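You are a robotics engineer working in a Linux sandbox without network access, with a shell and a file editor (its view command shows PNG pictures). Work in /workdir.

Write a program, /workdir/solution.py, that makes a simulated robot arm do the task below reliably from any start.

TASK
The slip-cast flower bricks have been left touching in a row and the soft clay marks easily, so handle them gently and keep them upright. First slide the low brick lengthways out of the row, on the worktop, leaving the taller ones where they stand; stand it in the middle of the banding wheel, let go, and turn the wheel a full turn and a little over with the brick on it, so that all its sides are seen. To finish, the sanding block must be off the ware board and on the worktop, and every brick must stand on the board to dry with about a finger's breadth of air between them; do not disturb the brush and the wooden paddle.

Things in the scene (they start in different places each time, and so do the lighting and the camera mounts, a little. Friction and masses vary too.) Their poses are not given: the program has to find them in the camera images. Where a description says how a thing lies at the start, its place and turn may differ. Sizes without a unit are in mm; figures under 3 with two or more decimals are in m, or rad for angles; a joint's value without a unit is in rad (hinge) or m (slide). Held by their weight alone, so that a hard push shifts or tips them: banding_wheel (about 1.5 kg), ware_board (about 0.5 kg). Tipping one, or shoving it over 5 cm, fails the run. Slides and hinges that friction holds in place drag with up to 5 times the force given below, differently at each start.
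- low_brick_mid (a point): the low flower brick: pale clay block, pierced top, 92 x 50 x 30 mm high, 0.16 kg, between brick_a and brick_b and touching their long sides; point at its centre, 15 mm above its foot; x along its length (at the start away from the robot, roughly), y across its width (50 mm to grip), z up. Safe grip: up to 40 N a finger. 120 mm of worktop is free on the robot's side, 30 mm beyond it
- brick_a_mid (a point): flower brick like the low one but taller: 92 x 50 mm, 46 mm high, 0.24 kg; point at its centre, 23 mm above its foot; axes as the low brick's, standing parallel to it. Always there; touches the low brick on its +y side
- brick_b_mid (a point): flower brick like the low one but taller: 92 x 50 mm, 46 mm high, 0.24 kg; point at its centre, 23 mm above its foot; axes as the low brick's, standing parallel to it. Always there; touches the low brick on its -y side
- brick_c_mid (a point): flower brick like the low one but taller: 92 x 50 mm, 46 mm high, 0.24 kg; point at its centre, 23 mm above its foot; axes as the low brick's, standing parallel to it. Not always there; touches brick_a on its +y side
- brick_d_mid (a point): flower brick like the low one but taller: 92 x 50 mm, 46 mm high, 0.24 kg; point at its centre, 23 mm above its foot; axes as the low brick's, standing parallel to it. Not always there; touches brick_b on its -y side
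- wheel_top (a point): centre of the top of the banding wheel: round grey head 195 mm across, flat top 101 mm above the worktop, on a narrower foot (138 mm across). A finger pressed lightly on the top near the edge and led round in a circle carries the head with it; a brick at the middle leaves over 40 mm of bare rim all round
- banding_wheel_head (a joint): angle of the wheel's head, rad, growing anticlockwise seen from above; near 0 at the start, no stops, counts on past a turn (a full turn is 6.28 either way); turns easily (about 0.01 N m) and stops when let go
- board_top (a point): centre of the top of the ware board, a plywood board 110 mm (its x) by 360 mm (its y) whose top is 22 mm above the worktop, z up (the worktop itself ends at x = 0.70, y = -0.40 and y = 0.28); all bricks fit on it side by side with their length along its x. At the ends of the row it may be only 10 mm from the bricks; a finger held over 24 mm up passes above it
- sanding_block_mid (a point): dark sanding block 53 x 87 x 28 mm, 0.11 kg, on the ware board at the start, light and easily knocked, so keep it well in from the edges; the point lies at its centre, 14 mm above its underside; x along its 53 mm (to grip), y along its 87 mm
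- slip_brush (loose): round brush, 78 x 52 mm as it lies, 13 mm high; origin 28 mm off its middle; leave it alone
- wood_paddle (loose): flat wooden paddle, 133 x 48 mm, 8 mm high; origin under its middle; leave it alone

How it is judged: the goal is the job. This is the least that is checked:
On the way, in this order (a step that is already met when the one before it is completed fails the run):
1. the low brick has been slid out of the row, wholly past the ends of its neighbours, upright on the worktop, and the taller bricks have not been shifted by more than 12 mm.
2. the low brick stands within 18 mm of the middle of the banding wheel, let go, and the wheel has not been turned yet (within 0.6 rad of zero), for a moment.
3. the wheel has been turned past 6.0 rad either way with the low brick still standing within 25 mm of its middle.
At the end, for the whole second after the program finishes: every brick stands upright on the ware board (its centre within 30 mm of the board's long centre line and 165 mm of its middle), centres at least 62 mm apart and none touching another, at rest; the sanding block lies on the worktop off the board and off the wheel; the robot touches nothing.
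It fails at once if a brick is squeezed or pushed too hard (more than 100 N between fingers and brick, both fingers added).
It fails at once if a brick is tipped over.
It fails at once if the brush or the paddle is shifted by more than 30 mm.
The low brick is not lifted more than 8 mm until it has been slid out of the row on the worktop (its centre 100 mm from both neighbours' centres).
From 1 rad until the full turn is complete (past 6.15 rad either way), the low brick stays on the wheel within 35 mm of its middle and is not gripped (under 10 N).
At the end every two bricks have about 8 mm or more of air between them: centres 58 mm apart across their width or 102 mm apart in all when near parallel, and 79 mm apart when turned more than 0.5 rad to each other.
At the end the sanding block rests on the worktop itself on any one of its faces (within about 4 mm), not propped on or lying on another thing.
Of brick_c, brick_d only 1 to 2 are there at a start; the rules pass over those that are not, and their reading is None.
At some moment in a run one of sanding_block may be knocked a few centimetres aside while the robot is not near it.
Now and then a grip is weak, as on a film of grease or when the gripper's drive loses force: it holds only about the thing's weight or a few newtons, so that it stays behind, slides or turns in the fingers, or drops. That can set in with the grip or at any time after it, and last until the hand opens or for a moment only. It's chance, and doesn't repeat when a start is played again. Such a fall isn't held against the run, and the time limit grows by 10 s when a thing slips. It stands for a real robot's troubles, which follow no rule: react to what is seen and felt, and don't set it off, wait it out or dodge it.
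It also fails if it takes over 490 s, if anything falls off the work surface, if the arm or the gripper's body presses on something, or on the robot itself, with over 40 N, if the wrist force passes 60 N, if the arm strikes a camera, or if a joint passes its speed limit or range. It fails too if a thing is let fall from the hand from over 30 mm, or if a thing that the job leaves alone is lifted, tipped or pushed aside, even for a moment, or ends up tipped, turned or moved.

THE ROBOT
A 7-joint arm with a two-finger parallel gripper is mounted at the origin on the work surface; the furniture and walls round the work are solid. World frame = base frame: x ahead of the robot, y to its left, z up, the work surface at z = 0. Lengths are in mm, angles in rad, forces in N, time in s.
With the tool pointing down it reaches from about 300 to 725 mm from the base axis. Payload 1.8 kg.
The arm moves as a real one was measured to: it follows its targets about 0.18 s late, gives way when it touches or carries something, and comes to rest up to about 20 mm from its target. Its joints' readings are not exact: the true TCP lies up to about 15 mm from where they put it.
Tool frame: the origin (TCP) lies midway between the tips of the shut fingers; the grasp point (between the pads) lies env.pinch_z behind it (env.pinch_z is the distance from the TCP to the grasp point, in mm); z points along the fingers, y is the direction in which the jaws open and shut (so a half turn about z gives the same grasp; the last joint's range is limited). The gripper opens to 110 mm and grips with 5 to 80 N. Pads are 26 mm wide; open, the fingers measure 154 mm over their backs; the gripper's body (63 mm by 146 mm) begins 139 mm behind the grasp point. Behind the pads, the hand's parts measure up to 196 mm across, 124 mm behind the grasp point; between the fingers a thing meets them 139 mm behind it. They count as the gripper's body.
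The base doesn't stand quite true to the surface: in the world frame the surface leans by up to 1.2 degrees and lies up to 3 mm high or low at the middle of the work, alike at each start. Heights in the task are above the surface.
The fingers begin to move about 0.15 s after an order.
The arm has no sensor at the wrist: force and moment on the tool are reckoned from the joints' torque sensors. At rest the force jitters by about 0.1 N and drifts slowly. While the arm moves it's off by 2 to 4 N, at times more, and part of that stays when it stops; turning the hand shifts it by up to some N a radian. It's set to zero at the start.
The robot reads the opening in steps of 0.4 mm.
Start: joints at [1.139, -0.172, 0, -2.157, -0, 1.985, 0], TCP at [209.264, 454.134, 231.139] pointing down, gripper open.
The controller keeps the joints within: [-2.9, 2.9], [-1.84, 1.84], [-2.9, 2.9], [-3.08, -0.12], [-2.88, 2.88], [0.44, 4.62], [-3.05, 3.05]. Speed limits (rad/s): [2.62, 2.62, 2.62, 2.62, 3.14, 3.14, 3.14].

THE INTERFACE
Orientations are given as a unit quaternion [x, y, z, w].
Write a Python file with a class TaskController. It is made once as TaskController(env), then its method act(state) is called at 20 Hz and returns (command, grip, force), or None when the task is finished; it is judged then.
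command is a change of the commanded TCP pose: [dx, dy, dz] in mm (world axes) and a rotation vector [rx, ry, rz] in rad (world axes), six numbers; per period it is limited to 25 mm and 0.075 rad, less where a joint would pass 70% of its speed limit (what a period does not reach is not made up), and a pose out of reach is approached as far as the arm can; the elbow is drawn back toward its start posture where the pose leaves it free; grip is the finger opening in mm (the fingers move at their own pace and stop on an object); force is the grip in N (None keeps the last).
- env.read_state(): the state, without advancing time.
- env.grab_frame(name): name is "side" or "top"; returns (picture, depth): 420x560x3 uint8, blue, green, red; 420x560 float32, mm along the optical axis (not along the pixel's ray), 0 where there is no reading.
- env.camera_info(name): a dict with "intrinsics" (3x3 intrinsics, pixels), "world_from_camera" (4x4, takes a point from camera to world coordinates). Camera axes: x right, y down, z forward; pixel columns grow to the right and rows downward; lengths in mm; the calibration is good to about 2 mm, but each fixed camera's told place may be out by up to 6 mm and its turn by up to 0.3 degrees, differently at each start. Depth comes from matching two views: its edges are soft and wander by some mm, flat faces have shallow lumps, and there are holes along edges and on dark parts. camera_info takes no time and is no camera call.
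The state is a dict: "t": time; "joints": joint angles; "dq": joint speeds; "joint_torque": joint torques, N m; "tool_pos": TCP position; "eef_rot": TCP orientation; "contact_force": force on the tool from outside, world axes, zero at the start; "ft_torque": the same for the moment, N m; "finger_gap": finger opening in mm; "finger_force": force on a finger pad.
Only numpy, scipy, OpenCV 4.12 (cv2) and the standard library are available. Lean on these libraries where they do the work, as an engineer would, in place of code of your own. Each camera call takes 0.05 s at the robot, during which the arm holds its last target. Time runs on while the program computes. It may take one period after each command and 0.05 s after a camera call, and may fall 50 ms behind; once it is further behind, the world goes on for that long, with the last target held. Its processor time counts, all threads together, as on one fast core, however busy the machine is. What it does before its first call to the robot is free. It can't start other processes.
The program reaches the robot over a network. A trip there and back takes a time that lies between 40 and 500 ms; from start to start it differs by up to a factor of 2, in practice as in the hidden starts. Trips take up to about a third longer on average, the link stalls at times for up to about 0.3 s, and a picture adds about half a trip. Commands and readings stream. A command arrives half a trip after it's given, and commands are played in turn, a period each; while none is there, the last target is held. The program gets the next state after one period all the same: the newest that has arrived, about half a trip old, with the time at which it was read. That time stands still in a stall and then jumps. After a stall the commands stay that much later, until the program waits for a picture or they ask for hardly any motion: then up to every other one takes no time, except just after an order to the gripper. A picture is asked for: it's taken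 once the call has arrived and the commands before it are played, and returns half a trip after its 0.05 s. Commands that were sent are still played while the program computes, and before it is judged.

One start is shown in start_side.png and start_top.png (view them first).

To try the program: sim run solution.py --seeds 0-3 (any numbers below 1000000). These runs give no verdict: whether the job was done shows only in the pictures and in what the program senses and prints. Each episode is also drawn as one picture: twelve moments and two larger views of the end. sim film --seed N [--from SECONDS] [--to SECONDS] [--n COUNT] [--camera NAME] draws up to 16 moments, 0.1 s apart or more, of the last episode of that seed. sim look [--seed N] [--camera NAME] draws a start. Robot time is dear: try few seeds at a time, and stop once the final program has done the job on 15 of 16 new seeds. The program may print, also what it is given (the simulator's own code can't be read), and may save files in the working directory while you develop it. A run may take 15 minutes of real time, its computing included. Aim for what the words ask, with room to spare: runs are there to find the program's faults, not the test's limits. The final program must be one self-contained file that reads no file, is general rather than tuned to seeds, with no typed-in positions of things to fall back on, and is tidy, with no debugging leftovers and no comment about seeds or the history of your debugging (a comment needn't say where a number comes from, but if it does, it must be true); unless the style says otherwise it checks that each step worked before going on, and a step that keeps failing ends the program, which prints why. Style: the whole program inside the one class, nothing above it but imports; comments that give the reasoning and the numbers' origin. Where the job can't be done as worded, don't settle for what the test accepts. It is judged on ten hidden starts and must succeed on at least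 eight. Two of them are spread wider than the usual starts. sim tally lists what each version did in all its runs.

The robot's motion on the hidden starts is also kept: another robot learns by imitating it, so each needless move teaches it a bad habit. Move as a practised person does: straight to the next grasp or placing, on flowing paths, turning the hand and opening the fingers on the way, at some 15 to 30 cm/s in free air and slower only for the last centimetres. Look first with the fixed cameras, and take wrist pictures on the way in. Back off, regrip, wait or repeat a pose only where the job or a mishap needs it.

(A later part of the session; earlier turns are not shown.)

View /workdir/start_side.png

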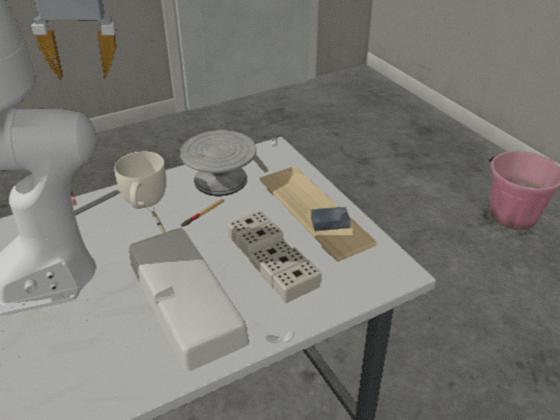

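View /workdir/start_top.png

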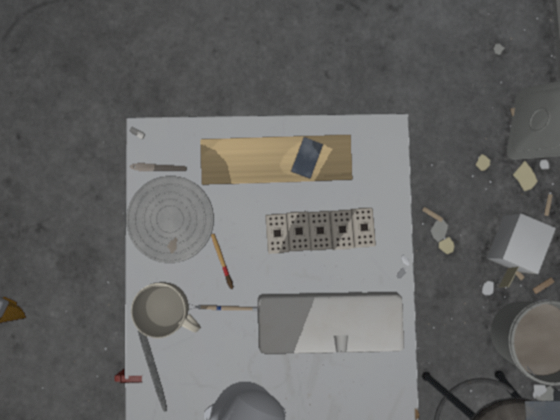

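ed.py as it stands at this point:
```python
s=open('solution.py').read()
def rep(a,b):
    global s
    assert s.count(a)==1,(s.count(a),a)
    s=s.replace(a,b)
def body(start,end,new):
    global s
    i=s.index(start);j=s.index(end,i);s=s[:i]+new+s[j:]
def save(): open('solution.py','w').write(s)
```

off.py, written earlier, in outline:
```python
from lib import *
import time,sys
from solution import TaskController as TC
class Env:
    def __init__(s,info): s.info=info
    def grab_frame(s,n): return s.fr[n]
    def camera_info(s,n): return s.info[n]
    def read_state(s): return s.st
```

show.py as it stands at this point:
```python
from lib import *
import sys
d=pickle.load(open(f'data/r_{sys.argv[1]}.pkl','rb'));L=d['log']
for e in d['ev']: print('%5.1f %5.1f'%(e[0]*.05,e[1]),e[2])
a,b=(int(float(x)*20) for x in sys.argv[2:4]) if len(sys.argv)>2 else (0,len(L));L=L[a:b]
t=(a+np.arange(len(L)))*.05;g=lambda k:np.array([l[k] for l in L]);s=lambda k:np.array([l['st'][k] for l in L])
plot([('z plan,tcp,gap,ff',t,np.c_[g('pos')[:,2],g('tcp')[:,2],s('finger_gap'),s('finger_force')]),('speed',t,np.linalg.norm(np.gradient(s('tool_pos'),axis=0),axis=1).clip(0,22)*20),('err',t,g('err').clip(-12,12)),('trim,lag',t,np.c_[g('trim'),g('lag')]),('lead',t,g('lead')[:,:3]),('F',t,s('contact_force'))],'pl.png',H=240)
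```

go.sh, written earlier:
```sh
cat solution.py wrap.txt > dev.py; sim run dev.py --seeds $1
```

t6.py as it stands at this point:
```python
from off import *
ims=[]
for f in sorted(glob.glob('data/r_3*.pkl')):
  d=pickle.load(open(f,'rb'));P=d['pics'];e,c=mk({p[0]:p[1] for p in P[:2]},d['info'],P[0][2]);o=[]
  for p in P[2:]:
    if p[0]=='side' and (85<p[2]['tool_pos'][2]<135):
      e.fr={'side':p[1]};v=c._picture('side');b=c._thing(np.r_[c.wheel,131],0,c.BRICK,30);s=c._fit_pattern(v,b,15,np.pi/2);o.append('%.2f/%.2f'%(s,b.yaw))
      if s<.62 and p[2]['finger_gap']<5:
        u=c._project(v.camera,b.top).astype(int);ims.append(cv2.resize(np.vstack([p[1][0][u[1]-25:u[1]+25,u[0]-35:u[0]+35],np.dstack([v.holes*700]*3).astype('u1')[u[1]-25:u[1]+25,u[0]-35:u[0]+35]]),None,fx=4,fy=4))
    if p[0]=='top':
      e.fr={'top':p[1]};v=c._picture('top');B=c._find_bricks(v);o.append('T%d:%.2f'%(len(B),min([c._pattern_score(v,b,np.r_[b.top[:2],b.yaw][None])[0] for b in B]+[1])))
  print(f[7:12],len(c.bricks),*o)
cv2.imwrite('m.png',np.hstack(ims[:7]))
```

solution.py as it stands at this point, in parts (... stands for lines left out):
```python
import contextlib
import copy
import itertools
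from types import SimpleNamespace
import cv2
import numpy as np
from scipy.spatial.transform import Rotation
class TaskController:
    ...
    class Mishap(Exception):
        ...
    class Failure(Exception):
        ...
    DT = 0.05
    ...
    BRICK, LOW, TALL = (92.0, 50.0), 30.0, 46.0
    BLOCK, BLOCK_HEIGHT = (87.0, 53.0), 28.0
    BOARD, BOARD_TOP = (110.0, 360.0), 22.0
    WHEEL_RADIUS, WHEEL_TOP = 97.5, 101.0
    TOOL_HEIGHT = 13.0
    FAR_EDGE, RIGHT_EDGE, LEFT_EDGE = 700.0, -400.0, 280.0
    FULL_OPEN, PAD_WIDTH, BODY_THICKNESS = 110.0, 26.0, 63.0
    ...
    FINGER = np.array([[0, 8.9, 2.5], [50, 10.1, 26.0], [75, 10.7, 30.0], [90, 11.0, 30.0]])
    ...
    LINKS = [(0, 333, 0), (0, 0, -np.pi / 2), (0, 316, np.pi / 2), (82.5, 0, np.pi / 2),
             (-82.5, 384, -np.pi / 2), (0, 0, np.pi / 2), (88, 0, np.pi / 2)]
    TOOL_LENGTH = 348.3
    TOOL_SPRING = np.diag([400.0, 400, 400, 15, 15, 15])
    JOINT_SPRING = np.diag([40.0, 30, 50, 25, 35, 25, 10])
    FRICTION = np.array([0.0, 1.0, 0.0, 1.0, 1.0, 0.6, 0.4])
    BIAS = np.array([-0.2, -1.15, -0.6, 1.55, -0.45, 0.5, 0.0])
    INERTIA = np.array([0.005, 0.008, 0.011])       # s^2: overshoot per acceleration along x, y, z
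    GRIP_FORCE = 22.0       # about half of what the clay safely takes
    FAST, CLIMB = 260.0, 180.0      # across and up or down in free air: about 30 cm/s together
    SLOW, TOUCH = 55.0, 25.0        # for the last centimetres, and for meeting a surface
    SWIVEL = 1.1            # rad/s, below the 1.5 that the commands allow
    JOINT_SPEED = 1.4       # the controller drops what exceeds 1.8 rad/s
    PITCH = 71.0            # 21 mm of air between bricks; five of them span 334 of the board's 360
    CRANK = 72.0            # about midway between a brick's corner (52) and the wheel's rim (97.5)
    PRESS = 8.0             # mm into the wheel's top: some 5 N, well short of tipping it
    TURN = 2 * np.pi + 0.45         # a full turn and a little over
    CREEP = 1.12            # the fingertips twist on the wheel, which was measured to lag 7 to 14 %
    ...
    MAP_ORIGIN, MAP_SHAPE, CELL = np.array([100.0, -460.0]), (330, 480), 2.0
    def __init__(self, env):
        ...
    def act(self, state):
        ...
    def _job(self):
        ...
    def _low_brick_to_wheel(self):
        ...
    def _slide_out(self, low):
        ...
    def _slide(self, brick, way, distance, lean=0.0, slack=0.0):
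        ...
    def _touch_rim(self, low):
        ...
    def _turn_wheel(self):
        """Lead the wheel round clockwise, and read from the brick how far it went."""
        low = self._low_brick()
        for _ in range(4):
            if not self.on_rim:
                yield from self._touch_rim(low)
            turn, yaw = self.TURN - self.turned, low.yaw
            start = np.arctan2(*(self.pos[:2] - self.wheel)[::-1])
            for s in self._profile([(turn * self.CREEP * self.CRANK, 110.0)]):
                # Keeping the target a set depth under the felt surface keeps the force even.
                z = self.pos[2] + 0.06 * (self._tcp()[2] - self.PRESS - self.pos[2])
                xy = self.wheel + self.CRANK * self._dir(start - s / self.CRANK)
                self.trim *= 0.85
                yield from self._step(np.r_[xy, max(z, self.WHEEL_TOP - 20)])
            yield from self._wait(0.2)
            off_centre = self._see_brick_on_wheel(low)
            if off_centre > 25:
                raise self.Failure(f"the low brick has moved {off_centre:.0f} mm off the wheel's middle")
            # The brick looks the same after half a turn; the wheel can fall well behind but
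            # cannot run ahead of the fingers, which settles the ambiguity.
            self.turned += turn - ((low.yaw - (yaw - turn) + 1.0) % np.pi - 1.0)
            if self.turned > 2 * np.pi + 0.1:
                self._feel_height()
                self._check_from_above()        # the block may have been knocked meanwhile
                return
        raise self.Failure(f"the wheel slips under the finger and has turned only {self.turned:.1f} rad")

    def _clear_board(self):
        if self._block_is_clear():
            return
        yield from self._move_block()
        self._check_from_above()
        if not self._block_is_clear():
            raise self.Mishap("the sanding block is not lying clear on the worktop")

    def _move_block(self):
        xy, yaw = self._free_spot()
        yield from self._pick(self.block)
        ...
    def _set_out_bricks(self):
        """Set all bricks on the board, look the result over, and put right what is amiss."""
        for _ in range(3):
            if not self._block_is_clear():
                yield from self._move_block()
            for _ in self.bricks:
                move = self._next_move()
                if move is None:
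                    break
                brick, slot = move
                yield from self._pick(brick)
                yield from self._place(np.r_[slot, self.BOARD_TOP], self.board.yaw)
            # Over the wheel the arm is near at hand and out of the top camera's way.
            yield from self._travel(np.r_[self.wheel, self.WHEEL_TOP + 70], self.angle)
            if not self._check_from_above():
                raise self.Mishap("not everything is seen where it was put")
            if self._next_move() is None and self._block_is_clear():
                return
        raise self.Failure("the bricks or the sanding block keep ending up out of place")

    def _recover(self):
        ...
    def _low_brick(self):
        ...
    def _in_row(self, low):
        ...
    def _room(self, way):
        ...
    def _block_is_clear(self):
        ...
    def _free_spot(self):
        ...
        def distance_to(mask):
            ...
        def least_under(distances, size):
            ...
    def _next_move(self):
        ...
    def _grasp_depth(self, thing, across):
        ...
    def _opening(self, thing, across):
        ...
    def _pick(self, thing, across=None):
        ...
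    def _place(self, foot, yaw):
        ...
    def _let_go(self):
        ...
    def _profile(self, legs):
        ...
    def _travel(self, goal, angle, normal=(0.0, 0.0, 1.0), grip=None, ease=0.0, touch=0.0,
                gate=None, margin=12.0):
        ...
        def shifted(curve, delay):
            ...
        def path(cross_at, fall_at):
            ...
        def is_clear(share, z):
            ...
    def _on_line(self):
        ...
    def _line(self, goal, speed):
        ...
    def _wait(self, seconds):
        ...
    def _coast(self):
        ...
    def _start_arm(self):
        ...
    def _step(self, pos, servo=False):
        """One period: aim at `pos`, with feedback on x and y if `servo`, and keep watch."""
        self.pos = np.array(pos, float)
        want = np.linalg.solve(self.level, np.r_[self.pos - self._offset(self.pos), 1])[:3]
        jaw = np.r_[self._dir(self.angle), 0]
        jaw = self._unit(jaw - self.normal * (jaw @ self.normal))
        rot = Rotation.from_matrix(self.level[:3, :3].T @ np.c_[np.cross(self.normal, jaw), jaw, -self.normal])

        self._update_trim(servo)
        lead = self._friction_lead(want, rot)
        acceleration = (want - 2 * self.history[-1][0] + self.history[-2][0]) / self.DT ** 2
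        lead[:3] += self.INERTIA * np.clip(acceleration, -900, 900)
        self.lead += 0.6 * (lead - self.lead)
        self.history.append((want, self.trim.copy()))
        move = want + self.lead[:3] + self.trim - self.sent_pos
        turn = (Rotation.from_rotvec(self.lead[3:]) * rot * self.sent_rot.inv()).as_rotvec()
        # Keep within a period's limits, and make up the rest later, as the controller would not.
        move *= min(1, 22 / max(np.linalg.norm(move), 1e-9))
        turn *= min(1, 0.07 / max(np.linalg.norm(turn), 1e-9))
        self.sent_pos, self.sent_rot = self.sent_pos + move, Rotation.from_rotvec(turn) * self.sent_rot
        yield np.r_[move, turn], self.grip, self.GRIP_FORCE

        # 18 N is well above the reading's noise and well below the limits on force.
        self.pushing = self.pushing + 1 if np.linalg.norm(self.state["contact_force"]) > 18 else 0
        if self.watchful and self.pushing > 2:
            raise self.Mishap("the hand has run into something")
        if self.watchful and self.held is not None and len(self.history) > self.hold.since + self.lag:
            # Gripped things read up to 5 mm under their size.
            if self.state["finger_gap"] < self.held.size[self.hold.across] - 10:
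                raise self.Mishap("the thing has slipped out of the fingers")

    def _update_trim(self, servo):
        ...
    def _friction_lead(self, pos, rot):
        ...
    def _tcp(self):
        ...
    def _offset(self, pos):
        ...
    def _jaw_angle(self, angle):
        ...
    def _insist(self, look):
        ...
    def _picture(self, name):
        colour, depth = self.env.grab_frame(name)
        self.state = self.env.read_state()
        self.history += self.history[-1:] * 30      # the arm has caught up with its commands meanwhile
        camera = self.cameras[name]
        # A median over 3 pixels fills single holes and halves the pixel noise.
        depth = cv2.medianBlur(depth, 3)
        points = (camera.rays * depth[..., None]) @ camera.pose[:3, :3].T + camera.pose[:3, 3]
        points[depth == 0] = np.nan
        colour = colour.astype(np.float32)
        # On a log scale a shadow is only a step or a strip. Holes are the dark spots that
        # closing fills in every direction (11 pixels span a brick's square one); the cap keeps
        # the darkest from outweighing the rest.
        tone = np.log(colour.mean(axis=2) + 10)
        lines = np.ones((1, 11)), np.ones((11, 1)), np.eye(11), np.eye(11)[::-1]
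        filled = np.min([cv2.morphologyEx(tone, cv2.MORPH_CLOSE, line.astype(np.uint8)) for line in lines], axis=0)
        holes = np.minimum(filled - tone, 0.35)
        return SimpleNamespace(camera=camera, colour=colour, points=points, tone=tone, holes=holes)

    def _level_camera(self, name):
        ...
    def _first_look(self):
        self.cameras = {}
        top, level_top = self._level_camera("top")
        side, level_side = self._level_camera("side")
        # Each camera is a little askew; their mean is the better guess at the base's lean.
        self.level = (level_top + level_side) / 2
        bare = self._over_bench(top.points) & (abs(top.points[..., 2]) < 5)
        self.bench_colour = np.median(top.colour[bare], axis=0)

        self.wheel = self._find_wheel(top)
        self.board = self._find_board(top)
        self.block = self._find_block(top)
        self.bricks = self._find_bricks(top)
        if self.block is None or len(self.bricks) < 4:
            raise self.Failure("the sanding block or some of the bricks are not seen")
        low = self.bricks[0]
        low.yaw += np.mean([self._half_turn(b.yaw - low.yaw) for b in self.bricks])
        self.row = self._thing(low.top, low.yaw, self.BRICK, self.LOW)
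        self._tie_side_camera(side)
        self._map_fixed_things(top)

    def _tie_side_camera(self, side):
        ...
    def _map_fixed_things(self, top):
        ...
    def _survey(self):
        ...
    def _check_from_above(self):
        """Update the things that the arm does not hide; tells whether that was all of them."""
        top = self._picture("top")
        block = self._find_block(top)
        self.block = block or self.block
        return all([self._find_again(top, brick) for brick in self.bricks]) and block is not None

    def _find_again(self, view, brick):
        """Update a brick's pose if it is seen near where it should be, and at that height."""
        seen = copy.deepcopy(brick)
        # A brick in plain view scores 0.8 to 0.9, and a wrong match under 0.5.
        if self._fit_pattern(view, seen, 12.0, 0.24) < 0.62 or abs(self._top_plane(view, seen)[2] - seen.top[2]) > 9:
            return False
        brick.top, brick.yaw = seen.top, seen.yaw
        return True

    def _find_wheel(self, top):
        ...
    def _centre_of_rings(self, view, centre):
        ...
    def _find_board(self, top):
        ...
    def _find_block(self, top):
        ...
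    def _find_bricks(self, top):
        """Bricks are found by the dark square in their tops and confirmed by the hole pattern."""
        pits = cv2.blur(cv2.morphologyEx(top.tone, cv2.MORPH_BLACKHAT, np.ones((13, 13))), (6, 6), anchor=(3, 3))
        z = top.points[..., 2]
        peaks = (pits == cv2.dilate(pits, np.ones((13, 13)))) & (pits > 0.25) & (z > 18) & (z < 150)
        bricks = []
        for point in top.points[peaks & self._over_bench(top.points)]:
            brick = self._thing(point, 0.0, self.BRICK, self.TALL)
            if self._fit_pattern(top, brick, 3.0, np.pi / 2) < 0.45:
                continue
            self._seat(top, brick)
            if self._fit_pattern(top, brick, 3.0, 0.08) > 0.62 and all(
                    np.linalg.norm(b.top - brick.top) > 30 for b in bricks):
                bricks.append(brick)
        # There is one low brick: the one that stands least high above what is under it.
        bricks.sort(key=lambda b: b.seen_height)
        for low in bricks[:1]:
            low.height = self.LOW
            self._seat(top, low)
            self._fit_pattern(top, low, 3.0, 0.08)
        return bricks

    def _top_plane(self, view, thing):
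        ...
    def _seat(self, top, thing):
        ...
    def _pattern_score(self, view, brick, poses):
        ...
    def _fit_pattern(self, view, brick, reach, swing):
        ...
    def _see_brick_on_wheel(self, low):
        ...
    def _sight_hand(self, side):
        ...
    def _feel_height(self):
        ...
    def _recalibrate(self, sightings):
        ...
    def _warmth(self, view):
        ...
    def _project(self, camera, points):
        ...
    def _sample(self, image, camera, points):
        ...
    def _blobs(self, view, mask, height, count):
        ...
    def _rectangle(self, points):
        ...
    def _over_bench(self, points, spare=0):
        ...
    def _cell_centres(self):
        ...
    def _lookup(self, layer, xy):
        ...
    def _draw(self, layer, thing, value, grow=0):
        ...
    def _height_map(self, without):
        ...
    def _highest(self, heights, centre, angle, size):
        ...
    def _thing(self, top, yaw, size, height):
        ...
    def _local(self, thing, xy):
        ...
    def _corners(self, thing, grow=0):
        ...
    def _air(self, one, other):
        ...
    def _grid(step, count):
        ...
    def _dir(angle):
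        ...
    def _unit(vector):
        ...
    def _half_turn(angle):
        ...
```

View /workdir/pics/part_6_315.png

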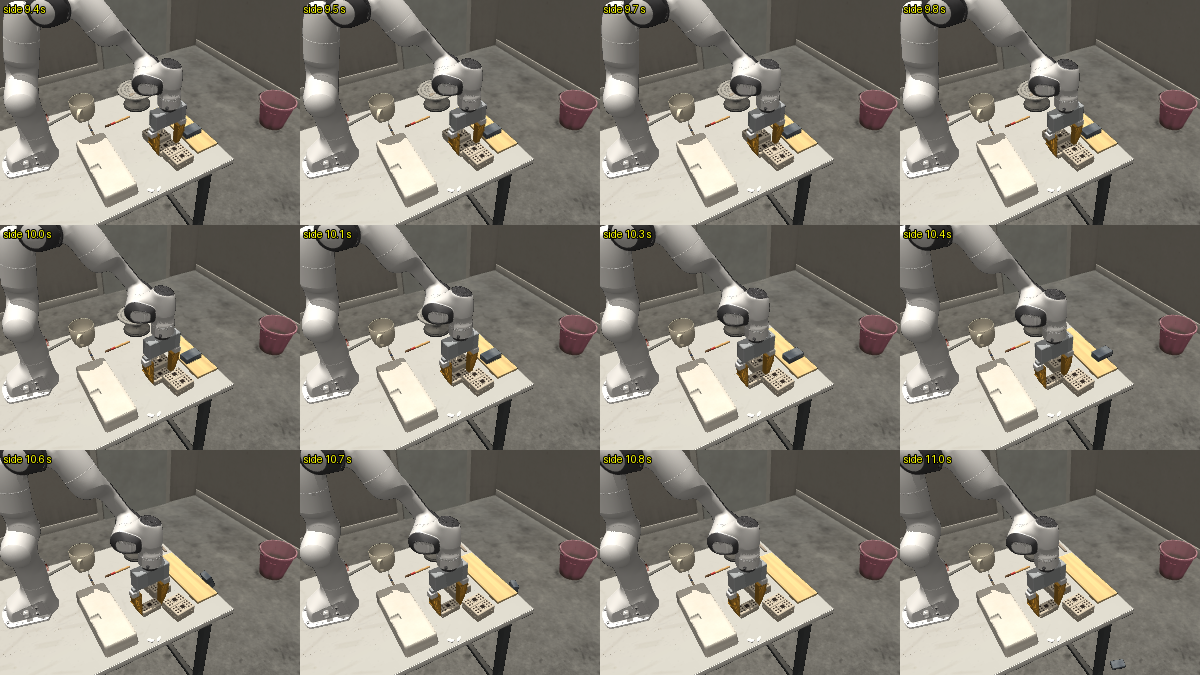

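```bash
cd /workdir && cat > e.py <<'EOF'
from ed import *
body('        # On a log scale a shadow is only a step or a strip.','        return SimpleNamespace(camera=camera, colour',
'''        # On a log scale a shadow is only a step or a strip, and holes are the dark spots that
        # closing fills. From above they must fill in every direction, which leaves out the strip
        # of shadow that a tall brick casts on the low one; from the side they are too flat for that.
        tone = np.log(colour.mean(axis=2) + 10)
        if name == "top":
            shapes = np.ones((1, 11)), np.ones((11, 1)), np.eye(11), np.eye(11)[::-1]
        else:
            shapes = [np.ones((5, 7))]
        filled = np.min([cv2.morphologyEx(tone, cv2.MORPH_CLOSE, shape.astype(np.uint8)) for shape in shapes], axis=0)
        holes = np.minimum(filled - tone, 0.35)     # the cap keeps the darkest from outweighing the rest
''')
body('        bricks = []\n        for point in top.points[peaks','        # There is one low brick',
'''        matches = []
        for point in top.points[peaks & self._over_bench(top.points)]:
            brick = self._thing(point, 0.0, self.BRICK, self.TALL)
            if self._fit_pattern(top, brick, 3.0, np.pi / 2) > 0.45:
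                self._seat(top, brick)
                matches.append((self._fit_pattern(top, brick, 3.0, 0.08), brick))
        # The holes of two neighbours can mimic a third brick across them, but it matches less well.
        bricks = []
        for score, brick in sorted(matches, key=lambda match: -match[0]):
            if score > 0.65 and all(self._air(brick, other) > -8 for other in bricks):
                bricks.append(brick)
''')
rep('''        if self.block is None or len(self.bricks) < 4:
            raise self.Failure("the sanding block or some of the bricks are not seen")
        low = self.bricks[0]
''','''        if self.block is None or len(self.bricks) not in (4, 5):
            raise self.Failure("the sanding block or some of the bricks are not seen")
        low = self.bricks[0]
        places = [self._local(low, b.top[:2]) for b in self.bricks]
        flanked = all(any(abs(x) < 30 and abs(y - side * self.BRICK[1]) < 10 for x, y in places) for side in (-1, 1))
        if not flanked or low.seen_height > (self.LOW + self.TALL) / 2:
            raise self.Failure("no low brick is seen between two taller ones")
''')
rep('''        block = self._find_block(top)
        self.block = block or self.block
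        return all(''','''        block = self._find_block(top)
        # Close under the hand the block is half hidden, and its outline would mislead.
        if block is not None and np.linalg.norm((block.top - self._tcp())[:2]) > 90:
            self.block = block
        return all(''')
save()
EOF
python3 e.py; sed -i 's/for side in (-1, 1))$/for sign in (-1, 1))/; s/abs(y - side \* self.BRICK/abs(y - sign * self.BRICK/' solution.py; grep -n "flanked" solution.py; python3 t6.py
python3 - <<'EOF'
from off import *
d=pickle.load(open('data/q311.pkl','rb'))
for k in range(len(d['top'])):
    e,c=mk({n:d[n][k] for n in('top','side')},{n:d[n+'_info'] for n in('top','side')},d['st']);print(np.array([b.seen_height for b in c.bricks]))
for d in load():
    e,c=mk({n:d[n][0] for n in('top','side')},{n:d[n+'_info'] for n in('top','side')},d['st']);print(np.array([b.seen_height for b in c.bricks]))
for f in sorted(glob.glob('data/r_3*.pkl')):
    d=pickle.load(open(f,'rb'));P=d['pics'];e,c=mk({p[0]:p[1] for p in P[:2]},d['info'],P[0][2]);print(f,np.array([b.seen_height for b in c.bricks]), np.array([c._local(c.row,b.top[:2]) for b in c.bricks]).ravel())
EOF
```

```text
734:        flanked = all(any(abs(x) < 30 and abs(y - sign * self.BRICK[1]) < 10 for x, y in places) for sign in (-1, 1))
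735:        if not flanked or low.seen_height > (self.LOW + self.TALL) / 2:
35021 5 0.24/1.51 0.82/-0.23 0.81/-0.90 T4:0.86 T5:0.88 T5:0.90
35233 4 0.34/1.12 0.62/-0.12 0.74/-0.95 T3:0.90 T4:0.79 T4:0.91
35732 5 0.26/0.54 0.77/-0.27 0.84/-0.75 T4:0.90 T5:0.91 T5:0.90
35869 5
35930 5 0.35/1.28 0.84/-0.07 0.80/-0.75 0.79/1.41 0.66/-0.36 0.84/1.17
35966 5 0.31/0.69 0.80/-0.12 0.71/-0.46 T4:0.91 T3:0.86 T5:0.91
36014 4 0.17/-0.54 0.74/-0.16 0.81/-0.86 T3:0.91 T4:0.87 T4:0.90
36111 4 0.26/1.43 0.75/0.12 0.76/-0.39 T4:0.89 T4:0.92 T4:0.92 T4:0.92 T4:0.91
36358 5 0.27/-1.55 0.82/-0.02 0.80/-0.60 T4:0.90 T5:0.89 T5:0.91
36420 4 0.25/-1.25 0.79/-0.09 0.78/-0.78 T3:0.89 T4:0.88 T4:0.91
36742 4 0.32/0.79 0.86/-0.12 0.84/-0.55 T3:0.91 T4:0.91 T4:0.92
36928 5 0.32/1.12 0.82/0.06 0.82/-0.54 T4:0.92 T5:0.92 T5:0.88 T5:0.91 T5:0.91
36950 4 0.32/1.31 0.82/-0.07 0.84/-0.97 T3:0.91 T3:0.91 0.85/-0.97 T4:0.89
37027 4 0.27/1.46 0.83/-0.03 0.83/-0.72 T3:0.90 T4:0.87 T4:0.91
37044 4 0.27/1.20 0.83/-0.27 0.83/-0.91 T3:0.91 T4:0.86 T4:0.91 T4:0.91 T4:0.91 T4:0.91 T4:0.91 T4:0.92
37220 4 0.26/-1.34 0.82/0.07 0.79/-0.06 T4:0.89 T4:0.89 T4:0.90
38354 4 0.30/-0.17 0.85/0.03 0.82/-0.51 T3:0.93 T4:0.93 T4:0.89
38368 4 0.25/0.74 0.24/0.38 T4:0.92 0.26/0.06 T4:0.92 0.27/-1.46 T4:0.91 0.80/-0.06 0.80/0.16 0.82/-0.67 T3:0.92 T4:0.86 T4:0.91 T4:0.91
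38379 5 0.27/0.64 0.74/0.01 0.68/-0.68 T5:0.77 T3:0.89 T5:0.91
38462 5 0.31/0.39 0.77/-0.08 0.83/-0.59 T4:0.89 T5:0.89 T5:0.89
38492 5 0.39/1.05 0.77/-0.09 0.79/-0.40 T4:0.89 T5:0.86 0.83/-0.42 T5:0.90
38580 4 0.31/1.26 0.75/-0.21 0.80/-0.88 T3:0.92 T4:0.92 0.83/-0.89 T4:0.92
38958 5 0.26/1.35 0.62/-0.11 0.79/-0.80 T4:0.91 T5:0.85 T5:0.90 T5:0.90 T5:0.90
[30.8 45.8 46.5 47.6 49.1]
[30.7 46.8 47.6 48.1 48.6]
[28.6 43.8 44.  46.8 47.1]
[28.2 44.7 45.3 45.4]
[33.5 41.5 43.4 44.5]
[30.5 43.7 43.7 46.5 47.2]
[26.7 43.1 43.5 43.6 43.8]
[30.9 44.  44.5 48.3]
[28.8 43.4 45.3 46.1 46.9]
[30.5 43.5 43.6 46. ]
[31.1 44.  45.3 45.7 46.1]
data/r_35021.pkl [29.5 43.  44.6 46.3 46.5] [   0.     0.     0.3  100.6    2.    50.4    1.   -50.4    2.1 -101.4]
data/r_35233.pkl [33.2 44.7 44.8 45.8] [  0.    0.    0.6  50.4   2.1 100.7   2.1 -50.4]
data/r_35732.pkl [30.2 45.2 45.3 45.5 48.8] [   0.     0.     1.4 -100.    -0.9  100.2   -2.    50.3   -0.7  -49.9]
data/r_35869.pkl [31.5 44.5 44.5 46.8 48.6] [   0.     0.     0.   101.    -1.  -100.9   -1.6   50.5   -1.1  -50.3]
data/r_35930.pkl [28.5 42.7 43.4 43.5 43.6] [   0.     0.     1.2   50.4    2.  -100.2   -0.4  -50.     0.3  100.6]
data/r_35966.pkl [28.8 43.4 45.3 46.1 46.9] [   0.     0.     0.2  100.2   -0.2  -50.1    0.7 -100.4   -0.3   50.1]
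data/r_36014.pkl [29.2 43.7 44.6 44.9] [   0.     0.    -1.9   50.4    0.8 -100.6   -0.9  -50.3]
data/r_36111.pkl [28.4 45.  45.3 46.2] [   0.     0.    -1.5   50.1    0.9  -50.2   -1.9 -100.2]
data/r_36358.pkl [29.4 44.5 44.6 46.7 46.9] [   0.     0.     1.3 -100.7    0.   100.9   -0.    50.5   -0.6  -50.3]
data/r_36420.pkl [32.8 45.5 47.1 48.9] [   0.     0.    -1.5   50.3   -1.8 -100.6   -0.1  -50.4]
data/r_36742.pkl [30.5 43.5 43.6 46. ] [  0.    0.   -0.2 100.5   1.8  50.3  -1.3 -50.2]
data/r_36928.pkl [30.5 43.7 43.7 46.5 47.2] [   0.     0.     0.3  101.     0.  -100.8   -1.3   50.7   -1.4  -50.2]
data/r_36950.pkl [28.3 45.8 46.7 47.3] [   0.     0.    -1.   -50.2   -1.2 -100.6   -0.2   50.4]
data/r_37027.pkl [31.7 43.2 45.5 45.7] [  0.    0.   -0.9  50.2   1.2 100.5  -0.3 -50.2]
data/r_37044.pkl [31.4 43.3 46.3 47.6] [   0.     0.    -0.4 -100.3    1.3   50.2    1.1  -50.2]
data/r_37220.pkl [30.5 43.  47.1 47.7] [   0.     0.     0.3   50.2    0.1 -100.4   -1.4  -50.1]
data/r_38354.pkl [33.5 41.5 43.4 44.5] [  0.    0.    1.3 100.7  -1.6 -50.5  -0.5  50.6]
data/r_38368.pkl [28.2 44.7 45.3 45.4] [   0.     0.    -0.3  -50.3   -0.    50.5   -0.4 -100.5]
data/r_38379.pkl [29.2 42.6 44.  44.8 45.4] [   0.     0.     0.1  -50.1   -1.   100.1   -1.6   50.1    0.9 -100.3]
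data/r_38462.pkl [26.7 43.1 43.5 43.6 43.8] [   0.     0.     0.3   50.1    1.7  100.4   -1.4  -50.4    2.1 -100.7]
data/r_38492.pkl [31.1 44.  45.3 45.7 46.1] [   0.     0.    -0.4  100.6    2.  -100.6    0.4  -50.4    1.2   50.4]
data/r_38580.pkl [30.9 44.  44.5 48.3] [   0.     0.    -0.2 -100.3   -0.2   50.1    1.9  -50.3]
data/r_38958.pkl [27.  43.3 43.5 46.  46.4] [   0.     0.     1.8  100.3    1.5  -50.3    1.2   50.     1.  -100.5]
```

```bash
cd /workdir && python3 - <<'EOF'
from off import *
for f in sorted(glob.glob('data/r_3*.pkl')):
  d=pickle.load(open(f,'rb'));P=d['pics'];e,c=mk({p[0]:p[1] for p in P[:2]},d['info'],P[0][2]);o=[];b0=c.block.top.copy()
  for p in P[2:]:
    if p[0]=='top':
      e.fr={'top':p[1]};v=c._picture('top');B=c._find_block(v);o.append('None' if B is None else '%s d%d'%(B.top.round().astype(int),np.linalg.norm((B.top-p[2]['tool_pos'])[:2])))
  print(f[7:12],b0.round(),*o[:4])
EOF
```

```text
35021 [ 618. -233.   50.] [ 617 -232   50] d391 None [ 325 -177   28] d359
35233 [ 619. -118.   50.] [ 662 -114   50] d288 None [502 -54  28] d208
35732 [ 628. -157.   50.] [ 628 -157   50] d305 None [343 -93  28] d262
35869 [ 614. -184.   50.]
35930 [616. -54.  50.]
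35966 [ 609. -104.   50.] [ 675 -121   50] d291 None [ 485 -295   28] d443
36014 [ 602. -255.   50.] [ 622 -290   50] d493 None [468  13  28] d169
36111 [ 612. -115.   50.] [ 612 -115   50] d320 [604 -79  50] d444 [604 -79  50] d444 None
36358 [ 626. -240.   50.] [ 626 -240   50] d385 None [ 299 -243   28] d415
36420 [ 603. -130.   50.] [624 -99  50] d257 None [ 350 -121   28] d302
36742 [ 629. -167.   50.] [ 629 -123   50] d246 None [367 -83  28] d211
36928 [ 626. -233.   50.] [ 626 -234   50] d424 None [538 -56  28] d207 [538 -55  28] d390
36950 [ 609. -149.   50.] [ 609 -149   50] d279 None [478   0  28] d104
37027 [ 603. -205.   50.] [ 602 -205   50] d348 None [ 302 -209   28] d357
37044 [ 598. -221.   50.] [ 597 -221   50] d355 None [517 -35  28] d161 [517 -36  28] d361
37220 [ 607. -235.   50.] [ 607 -235   50] d431 None [ 390 -226   28] d396
38354 [ 615. -151.   50.] [ 615 -151   50] d298 None [329 -79  28] d237
38368 [ 620. -132.   50.] [ 620 -132   50] d497 [ 621 -131   50] d498 [ 620 -131   50] d497 [ 636 -182   50] d349
38379 [ 585. -203.   50.] [ 587 -203   50] d393 None [ 480 -339   28] d498
38462 [ 630. -257.   50.] [ 630 -257   50] d395 None [ 321 -172   28] d337
38492 [ 624. -213.   50.] [ 554 -197   39] d357 None [358 -45  28] d202
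38580 [ 617. -139.   50.] [ 616 -139   50] d284 None [489 -55  28] d200
38958 [ 606. -174.   50.] [ 606 -173   50] d345 None [516 -12  28] d165 [514 -12  28] d343
```

```bash
cd /workdir && cat > e.py <<'EOF'
from ed import *
rep('''                self._feel_height()
                self._check_from_above()        # the block may have been knocked meanwhile
''','''                self._feel_height()
''')
rep('''    def _clear_board(self):
        if self._block_is_clear():
''','''    def _clear_board(self):
        block_seen, _ = self._check_from_above()        # it may have been knocked meanwhile
        if not block_seen:
            raise self.Mishap("the sanding block is not seen")
        if self._block_is_clear():
''')
rep('''            if not self._check_from_above():
''','''            if not all(self._check_from_above()):
''')
rep('''"""Update the things that the arm does not hide; tells whether that was all of them."""''',
    '''"""Update the things that the arm does not hide; tells if the block was seen, and if all bricks were."""''')
rep('''        return all([self._find_again(top, brick) for brick in self.bricks]) and block is not None
''','''        return block is not None, all([self._find_again(top, brick) for brick in self.bricks])
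''')
save()
EOF
python3 e.py; awk 'length>120' solution.py; sh go.sh 311,313,11
```

```text
seed 311: ran (73.88 s, 1.02 s of it while the program computed)
  peaks (forces smoothed over 0.04 s; joint_speed as a share of its limit): {'wrist_N': 7.9, 'joint_speed': 0.4}
  printed:
    Done at 72 s: wheel turned 6.74 rad, 5 bricks on the board
    data/r_37332.pkl pitch [71.8 70.6 71.4 69.7] along [ 0.  -1.5 -1.9 -2.1 -2.2] z [68. 68. 68. 68. 52.] yaw [1.2 0.6 0.  0.  0. ] block [ 306.  -221.8   28. ]
seed 313: ran (87.78 s, 0.97 s of it while the program computed)
  peaks (forces smoothed over 0.04 s; joint_speed as a share of its limit): {'wrist_N': 8.41, 'joint_speed': 0.45}
  printed:
    51 s: the thing has slipped out of the fingers
    76 s: the thing has slipped out of the fingers
    Done at 86 s: wheel turned 6.78 rad, 5 bricks on the board
    data/r_35053.pkl pitch [70.1 71.6 71.7 67.3] along [-0.5 -1.8 -2.6 -1.6 -2.6] z [68. 68. 68. 68. 52.] yaw [ 0.  -0.6 -1.2 -1.2  0. ] block [ 324.9 -174.7   28. ]
seed 11: ran (77.36 s, 1.13 s of it while the program computed)
  peaks (forces smoothed over 0.04 s; joint_speed as a share of its limit): {'wrist_N': 6.76, 'joint_speed': 0.39}
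  printed:
    31 s: the thing has slipped out of the fingers
    Done at 76 s: wheel turned 6.91 rad, 4 bricks on the board
    data/r_36111.pkl pitch [76.1 70.8 67.8] along [-1.7 -1.  -2.  -3.1] z [68. 68. 68. 52.] yaw [ 0.   1.2  0.  -1.2] block [344.6 -97.9  28. ]
seed 11 drawn, picture: /workdir/pics/film_65_11.png
seed 311 drawn, picture: /workdir/pics/film_65_311.png
seed 313 drawn, picture: /workdir/pics/film_65_313.png
3 run
```

```bash
cd /workdir && python3 show.py 36111 | head -50; python3 show.py 35053 | head -70
```

View /workdir/pics/film_65_11.png

```text
  3.1   5.5 sight True (array([458.2, -97.1, 126.1]), array([-8.5, 10.7,  2.6])) [449.8 -86.4 128.7]
  3.1   5.5 pick [ 480.3 -138.2   30. ] 0.16 [  0.   0. 100.]
  5.8   8.2  picked tcp [ 478.6 -136.9   19.1] err [-1.7  1.3  0.1] hang 19.1 False
  8.0  10.4  dragged True 102.53080663053076 [-102.4   -0. ]
 11.7  14.1  letgo tcp [539.8 175.1 122.1] err [-1.7  2.5  7. ] F [ 1.4 -0.7 -0.1] gap 89.7 22.0
 14.5  17.7 sight True (array([532.4, 245.1,  99.5]), array([-10.7,   9.7,  -1. ])) [530.3 244.1  95.9]
 14.5  17.7 onwheel [-8.4 -6.8] 0.13
 20.2  24.4 sight True (array([607.6, 206.9,  96.5]), array([-11.4,   7.3,  -0.4])) [607.1 205.3  96.7]
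 20.2  24.4 onwheel [-9.6 -1.9] -0.5
 20.2  25.3 survey moved [1.9 3.8] [0. 0.] [-1.3 -4.9] [ 0.  -4.5] [0.6 0.1]
 20.2  25.3 pick [ 612.7 -115.1   50. ] -0.35 [ -0.  -0. 100.]
 25.1  30.2  picked tcp [ 613.7 -112.2   27.2] err [ 0.9  2.9 -0.8] hang 5.2 True
 29.6  35.6 SURVEY (array([534. , 172.9, 131. ]), np.float64(-0.5), 30.0, np.float64(1.0)) (array([ 487.8, -192.5,   46. ]), np.float64(0.18), 46.0, np.float64(1.0)) (array([471.1, -89. ,  46. ]), np.float64(0.16), 46.0, np.float64(1.0)) (array([ 494.3, -241.8,   46. ]), np.float64(0.18), 46.0, np.float64(1.0)) (array([601.1, -78. ,  50. ]), np.float64(-0.35), 28.0, np.float64(1.0))
 29.6  36.6 survey moved [0. 0.] [0. 0.] [0. 0.] [0. 0.] [-0.  0.]
 29.6  36.6 pick [601.1 -78.   50. ] -0.35 [ -0.   0. 100.]
 32.5  39.6   lineup 4 [6.  0.5 1.9]
 34.1  41.2  picked tcp [601.4 -77.2  27.4] err [ 0.3  0.8 -0.6] hang 5.4 True
 37.7  44.9  letgo tcp [ 343.  -102.7    9.7] err [-3.  -2.8  9.3] F [ 0.8 -1.7 -1.3] gap 48.4 22.0
 37.9  45.9 survey moved [0. 0.] [0. 0.] [0. 0.] [0. 0.] [0. 0.]
 37.9  45.9 pick [ 494.3 -241.8   46. ] 0.18 [ -0.  -0. 100.]
 40.2  48.2   lineup 2 [ 4.9 -2.7 -3.4]
 41.7  49.7  picked tcp [ 493.5 -241.5   16.9] err [-0.8  0.3  0.9] hang 16.9 False
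 44.6  52.6  letgo tcp [ 627.8 -249.6   43.3] err [-3.  -1.5  9.4] F [ 0.8  0.8 -0.1] gap 90.5 22.0
 44.8  52.8 pick [ 487.8 -192.5   46. ] 0.18 [  0.   0. 100.]
 48.2  56.2  picked tcp [ 485.5 -194.6   17. ] err [-2.3 -2.1  1. ] hang 17.0 False
 50.1  58.1   lineup 4 [ 5.5 -5.9 -4.4]
 51.0  59.0  letgo tcp [ 628.7 -176.    38.7] err [-0.7  3.2  4.8] F [-0.8 -1.3 -0.9] gap 90.9 22.0
 51.2  59.2 pick [471.1 -89.   46. ] 0.16 [  0.  -0. 100.]
 54.8  62.8  picked tcp [471.1 -85.4  17.4] err [0.  3.6 1.4] hang 17.4 False
 56.6  64.6   lineup 2 [ 6.5 -6.2 -3.8]
 57.5  65.5  letgo tcp [626.6 -99.8  39.4] err [-1.2  3.3  5. ] F [ 0.3 -2.3 -0.9] gap 90.9 22.0
 57.7  65.7 pick [534.  172.9 131. ] -0.5 [ -0.   0. 100.]
 61.7  69.7  picked tcp [534.1 173.  106.9] err [ 0.1  0.1 -0.1] hang 5.9 False
 64.0  72.0   lineup 2 [6.2 1.5 3.2]
 64.9  72.9  letgo tcp [625.5 -37.   29.2] err [-0.9 -1.5  6.4] F [-0.2 -0.2  4. ] gap 90.5 22.0
 66.9  75.7 survey moved [-3.2  1.9] [-1.1  5.2] [-2.1  5.1] [-1.7  0.2] [-1.4  2.1]
  3.1   5.0 sight True (array([ 417.2, -130.5,  125.8]), array([ 2.1, 19.6, -2.1])) [ 419.4 -110.9  123.7]
  8.2  10.0  dragged True 104.0 [-100.7   -0. ]
  8.8  11.3 again True [ 329.  -156.1   30. ]
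  8.8  11.3 pick [ 329.  -156.1   30. ] -0.17 [  0.  -0. 100.]
 12.9  15.4  picked tcp [ 328.1 -155.7    7.6] err [-0.9  0.4  1.6] hang 7.6 True
 16.2  18.7  letgo tcp [484.6 117.  109.7] err [0.3 1.3 6.1] F [-1.1 -1.4  1.4] gap 48.4 22.0
 20.1  23.1 sight True (array([499.8, 186.3, 104.8]), array([-1.2, 15.7, -4.1])) [496.6 182.6 102.8]
 20.1  23.1 onwheel [-2.6 -4.3] -0.2
 25.8  29.5 sight True (array([558.1, 130.3, 103.4]), array([-0.4, 18.2, -5.9])) [558.4 131.6 102.2]
 25.8  29.5 onwheel [-5.2 -2.1] -0.7
 25.8  30.2 survey moved [0. 0.] [0. 0.] [0. 0.] [0. 0.] [0. 0.] [ 24.9 -29.4]
 25.8  30.2 pick [ 619.7 -341.    50. ] -0.0 [ -0.  -0. 100.]
 29.2  33.6   lineup 6 [ 5.3 -0.1  2. ]
 30.6  35.1  picked tcp [ 620.9 -341.8   26.5] err [ 1.2 -0.7 -1.5] hang 4.5 True
 34.1  38.5  letgo tcp [ 327.3 -169.2    4.7] err [-2.7 -0.4  5.2] F [ 1.6 -0.  -2.7] gap 48.8 22.0
 34.2  39.3 survey moved [-0.6 -1.1] [0. 0.] [-0.2  0.4] [0. 0.] [-0.2 -0.4] [0. 0.]
 34.2  39.3 pick [ 420.9 -273.    46. ] -0.14 [ -0.  -0. 100.]
 36.2  41.4   lineup 2 [ 3.8 -4.6 -3.9]
 37.7  42.9  picked tcp [ 419.8 -274.    16.2] err [-1.  -1.   0.2] hang 16.2 False
 40.0  45.1   lineup 5 [ 4.1 -6.   2.8]
 40.9  46.0  letgo tcp [ 593.7 -335.6   39. ] err [-1.7  3.3  5.8] F [ 0.3 -1.2 -0.7] gap 90.9 22.0
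 41.1  46.2 pick [ 427.1 -222.6   46. ] -0.15 [ -0.   0. 100.]
 44.5  49.7  picked tcp [ 426.1 -222.2   16.4] err [-1.   0.4  0.4] hang 16.4 False
 46.4  52.1 again True [ 435.1 -221.9   46. ]
 47.0  52.7 pick [ 435.1 -221.9   46. ] -0.17 [ -0.   0. 100.]
 48.5  54.2   lineup 3 [-4.   4.3  0.1]
 50.0  55.7  picked tcp [ 433.7 -222.7   16.4] err [-1.4 -0.8  0.4] hang 16.4 False
 52.4  58.1  letgo tcp [ 592.8 -265.2   38.9] err [-1.8  2.6  5.5] F [ 0.8  0.9 -1.9] gap 90.9 22.0
 52.6  58.3 pick [ 442.4 -123.8   46. ] -0.14 [ -0.   0. 100.]
 54.7  60.4   lineup 1 [-3.6  3.9  2.2]
 56.1  61.8  picked tcp [ 443.  -121.3   16.8] err [0.6 2.5 0.8] hang 16.8 False
 58.4  64.1   lineup 7 [ 2.6 -5.7  0.5]
 59.2  65.0  letgo tcp [ 592.6 -191.9   39.3] err [-1.2  1.4  5.5] F [-0.2 -0.2 -0.7] gap 90.9 22.0
 59.5  65.2 pick [451.1 -73.7  46. ] -0.14 [ -0.   0. 100.]
 61.4  67.1   lineup 1 [-5.1  4.3  1.8]
 62.9  68.6  picked tcp [451.5 -71.4  16.9] err [0.4 2.3 0.9] hang 16.9 False
 65.3  71.0  letgo tcp [ 593.2 -119.2   39.2] err [0.  3.2 5.4] F [ 1.  -1.3 -1.8] gap 90.9 22.0
 65.5  71.2 pick [479.4 112.3 131. ] -0.7 [  0.   0. 100.]
 69.0  74.8  picked tcp [479.4 113.2 107.6] err [-0.   0.9  0.6] hang 6.6 False
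 70.9  77.2 again True [477.5 114.6 131. ]
 71.7  78.0 pick [477.5 114.6 131. ] -0.75 [  0.   0. 100.]
 74.2  80.6  picked tcp [476.7 118.2 107.7] err [-0.8  3.6  0.7] hang 6.7 False
 77.4  83.7  letgo tcp [592.5 -51.4  29.2] err [0.1 0.3 5.5] F [ 0.4 -1.7  1.2] gap 90.5 22.0
 79.2  86.1 survey moved [-2.6  2.2] [-1.7  6. ] [-1.9  4.7] [-0.6  5.6] [-2.6  5.2] [-5.1 -4.7]
```

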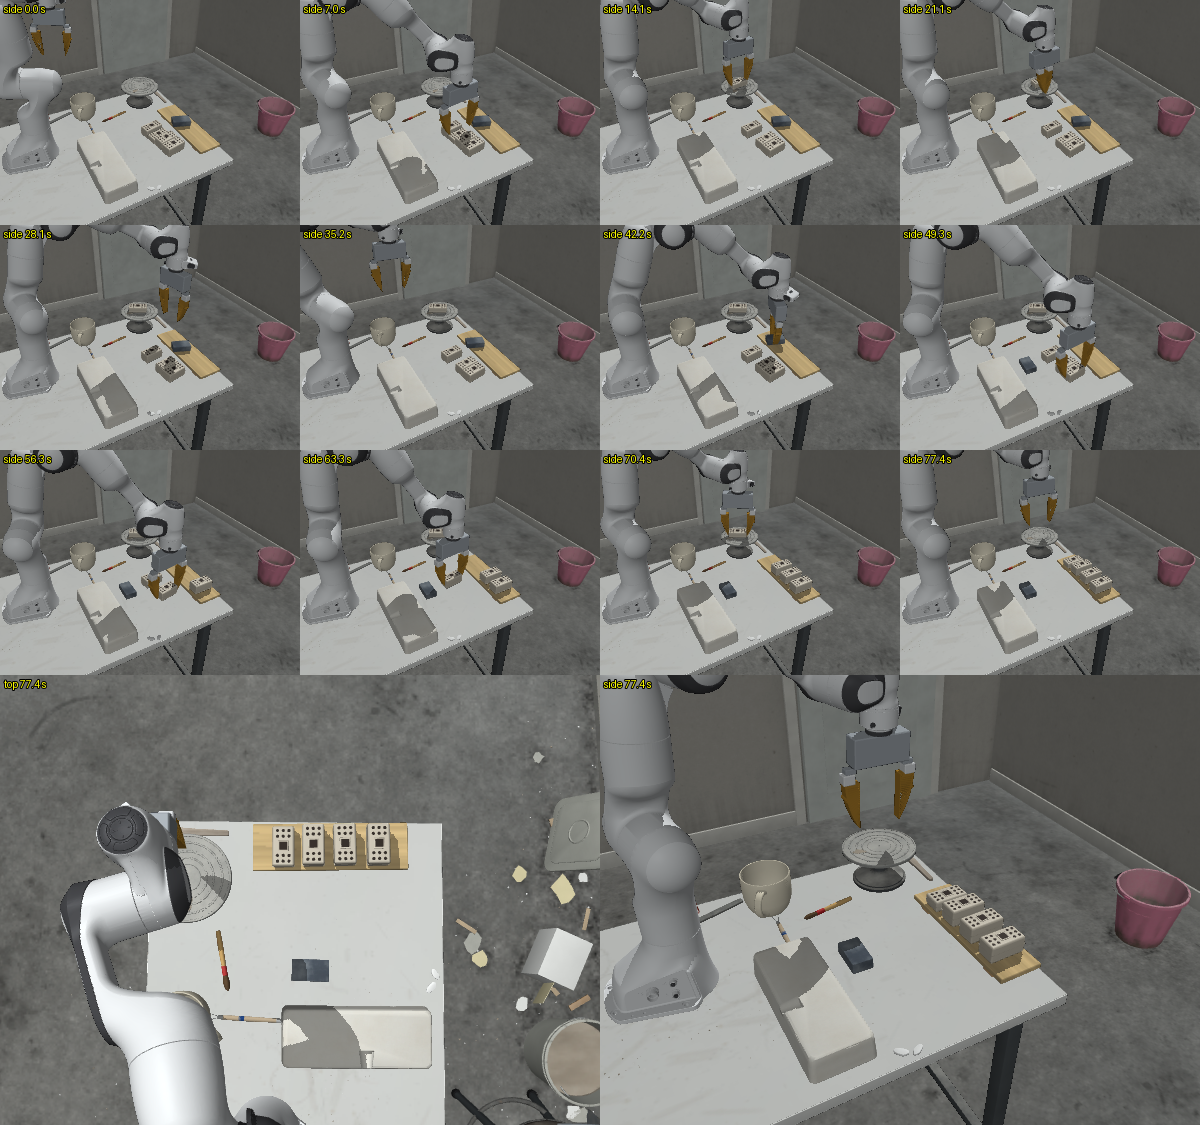

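```bash
cd /workdir && cat > e.py <<'EOF'
from ed import *
rep('"the thing has slipped out of the fingers"','"the fingers are empty: the thing has slipped out or was missed"')
rep("# A brick in plain view scores 0.8 to 0.9, and a wrong match under 0.5.","# A brick in plain view scores 0.8 to 0.9, and one that is partly hidden less.")
save()
EOF
python3 e.py; awk 'length>120' solution.py; python3 -m pyflakes solution.py 2>&1 | head; sim run solution.py --seeds 400-407
```

```text
seed 400: ran (90.98 s, 1.19 s of it while the program computed)
  peaks (forces smoothed over 0.04 s; joint_speed as a share of its limit): {'wrist_N': 17.5, 'joint_speed': 0.43}
  printed:
    29 s: the hand has run into something
    71 s: the fingers are empty: the thing has slipped out or was missed
    Done at 89 s: wheel turned 6.88 rad, 5 bricks on the board
seed 401: ran (92.52 s, 1.37 s of it while the program computed)
  peaks (forces smoothed over 0.04 s; joint_speed as a share of its limit): {'wrist_N': 6.57, 'joint_speed': 0.43}
  printed:
    31 s: the fingers are empty: the thing has slipped out or was missed
    58 s: the fingers are empty: the thing has slipped out or was missed
    Done at 91 s: wheel turned 7.01 rad, 5 bricks on the board
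seed 402: ran (69.4 s, 0.94 s of it while the program computed)
  peaks (forces smoothed over 0.04 s; joint_speed as a share of its limit): {'wrist_N': 6.09, 'joint_speed': 0.45}
  printed:
    Done at 68 s: wheel turned 6.84 rad, 5 bricks on the board
seed 403: ran (70.45 s, 1.23 s of it while the program computed)
  peaks (forces smoothed over 0.04 s; joint_speed as a share of its limit): {'wrist_N': 8.18, 'joint_speed': 0.46}
  printed:
    Done at 69 s: wheel turned 7.01 rad, 4 bricks on the board
seed 404: ran (76.38 s, 1.17 s of it while the program computed)
  peaks (forces smoothed over 0.04 s; joint_speed as a share of its limit): {'wrist_N': 6.98, 'joint_speed': 0.45}
  printed:
    61 s: the fingers are empty: the thing has slipped out or was missed
    Done at 75 s: wheel turned 6.71 rad, 4 bricks on the board
seed 405: ran (76.86 s, 1.39 s of it while the program computed)
  peaks (forces smoothed over 0.04 s; joint_speed as a share of its limit): {'wrist_N': 7.59, 'joint_speed': 0.46}
  printed:
    32 s: the fingers are empty: the thing has slipped out or was missed
    Done at 75 s: wheel turned 7.24 rad, 4 bricks on the board
seed 406: ran (68.83 s, 0.89 s of it while the program computed)
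  peaks (forces smoothed over 0.04 s; joint_speed as a share of its limit): {'wrist_N': 8.22, 'joint_speed': 0.42}
  printed:
    37 s: the fingers are empty: the thing has slipped out or was missed
    Done at 67 s: wheel turned 7.05 rad, 4 bricks on the board
seed 407: ran (72.78 s, 1.42 s of it while the program computed)
  peaks (forces smoothed over 0.04 s; joint_speed as a share of its limit): {'wrist_N': 19.33, 'joint_speed': 0.41}
  printed:
    28 s: the hand has run into something
    Done at 71 s: wheel turned 7.04 rad, 4 bricks on the board
seed 400 drawn, picture: /workdir/pics/film_73_400.png
seed 401 drawn, picture: /workdir/pics/film_73_401.png
seed 402 drawn, picture: /workdir/pics/film_73_402.png
seed 403 drawn, picture: /workdir/pics/film_73_403.png
seed 404 drawn, picture: /workdir/pics/film_73_404.png
seed 405 drawn, picture: /workdir/pics/film_73_405.png
seed 406 drawn, picture: /workdir/pics/film_73_406.png
seed 407 drawn, picture: /workdir/pics/film_73_407.png
8 run
```

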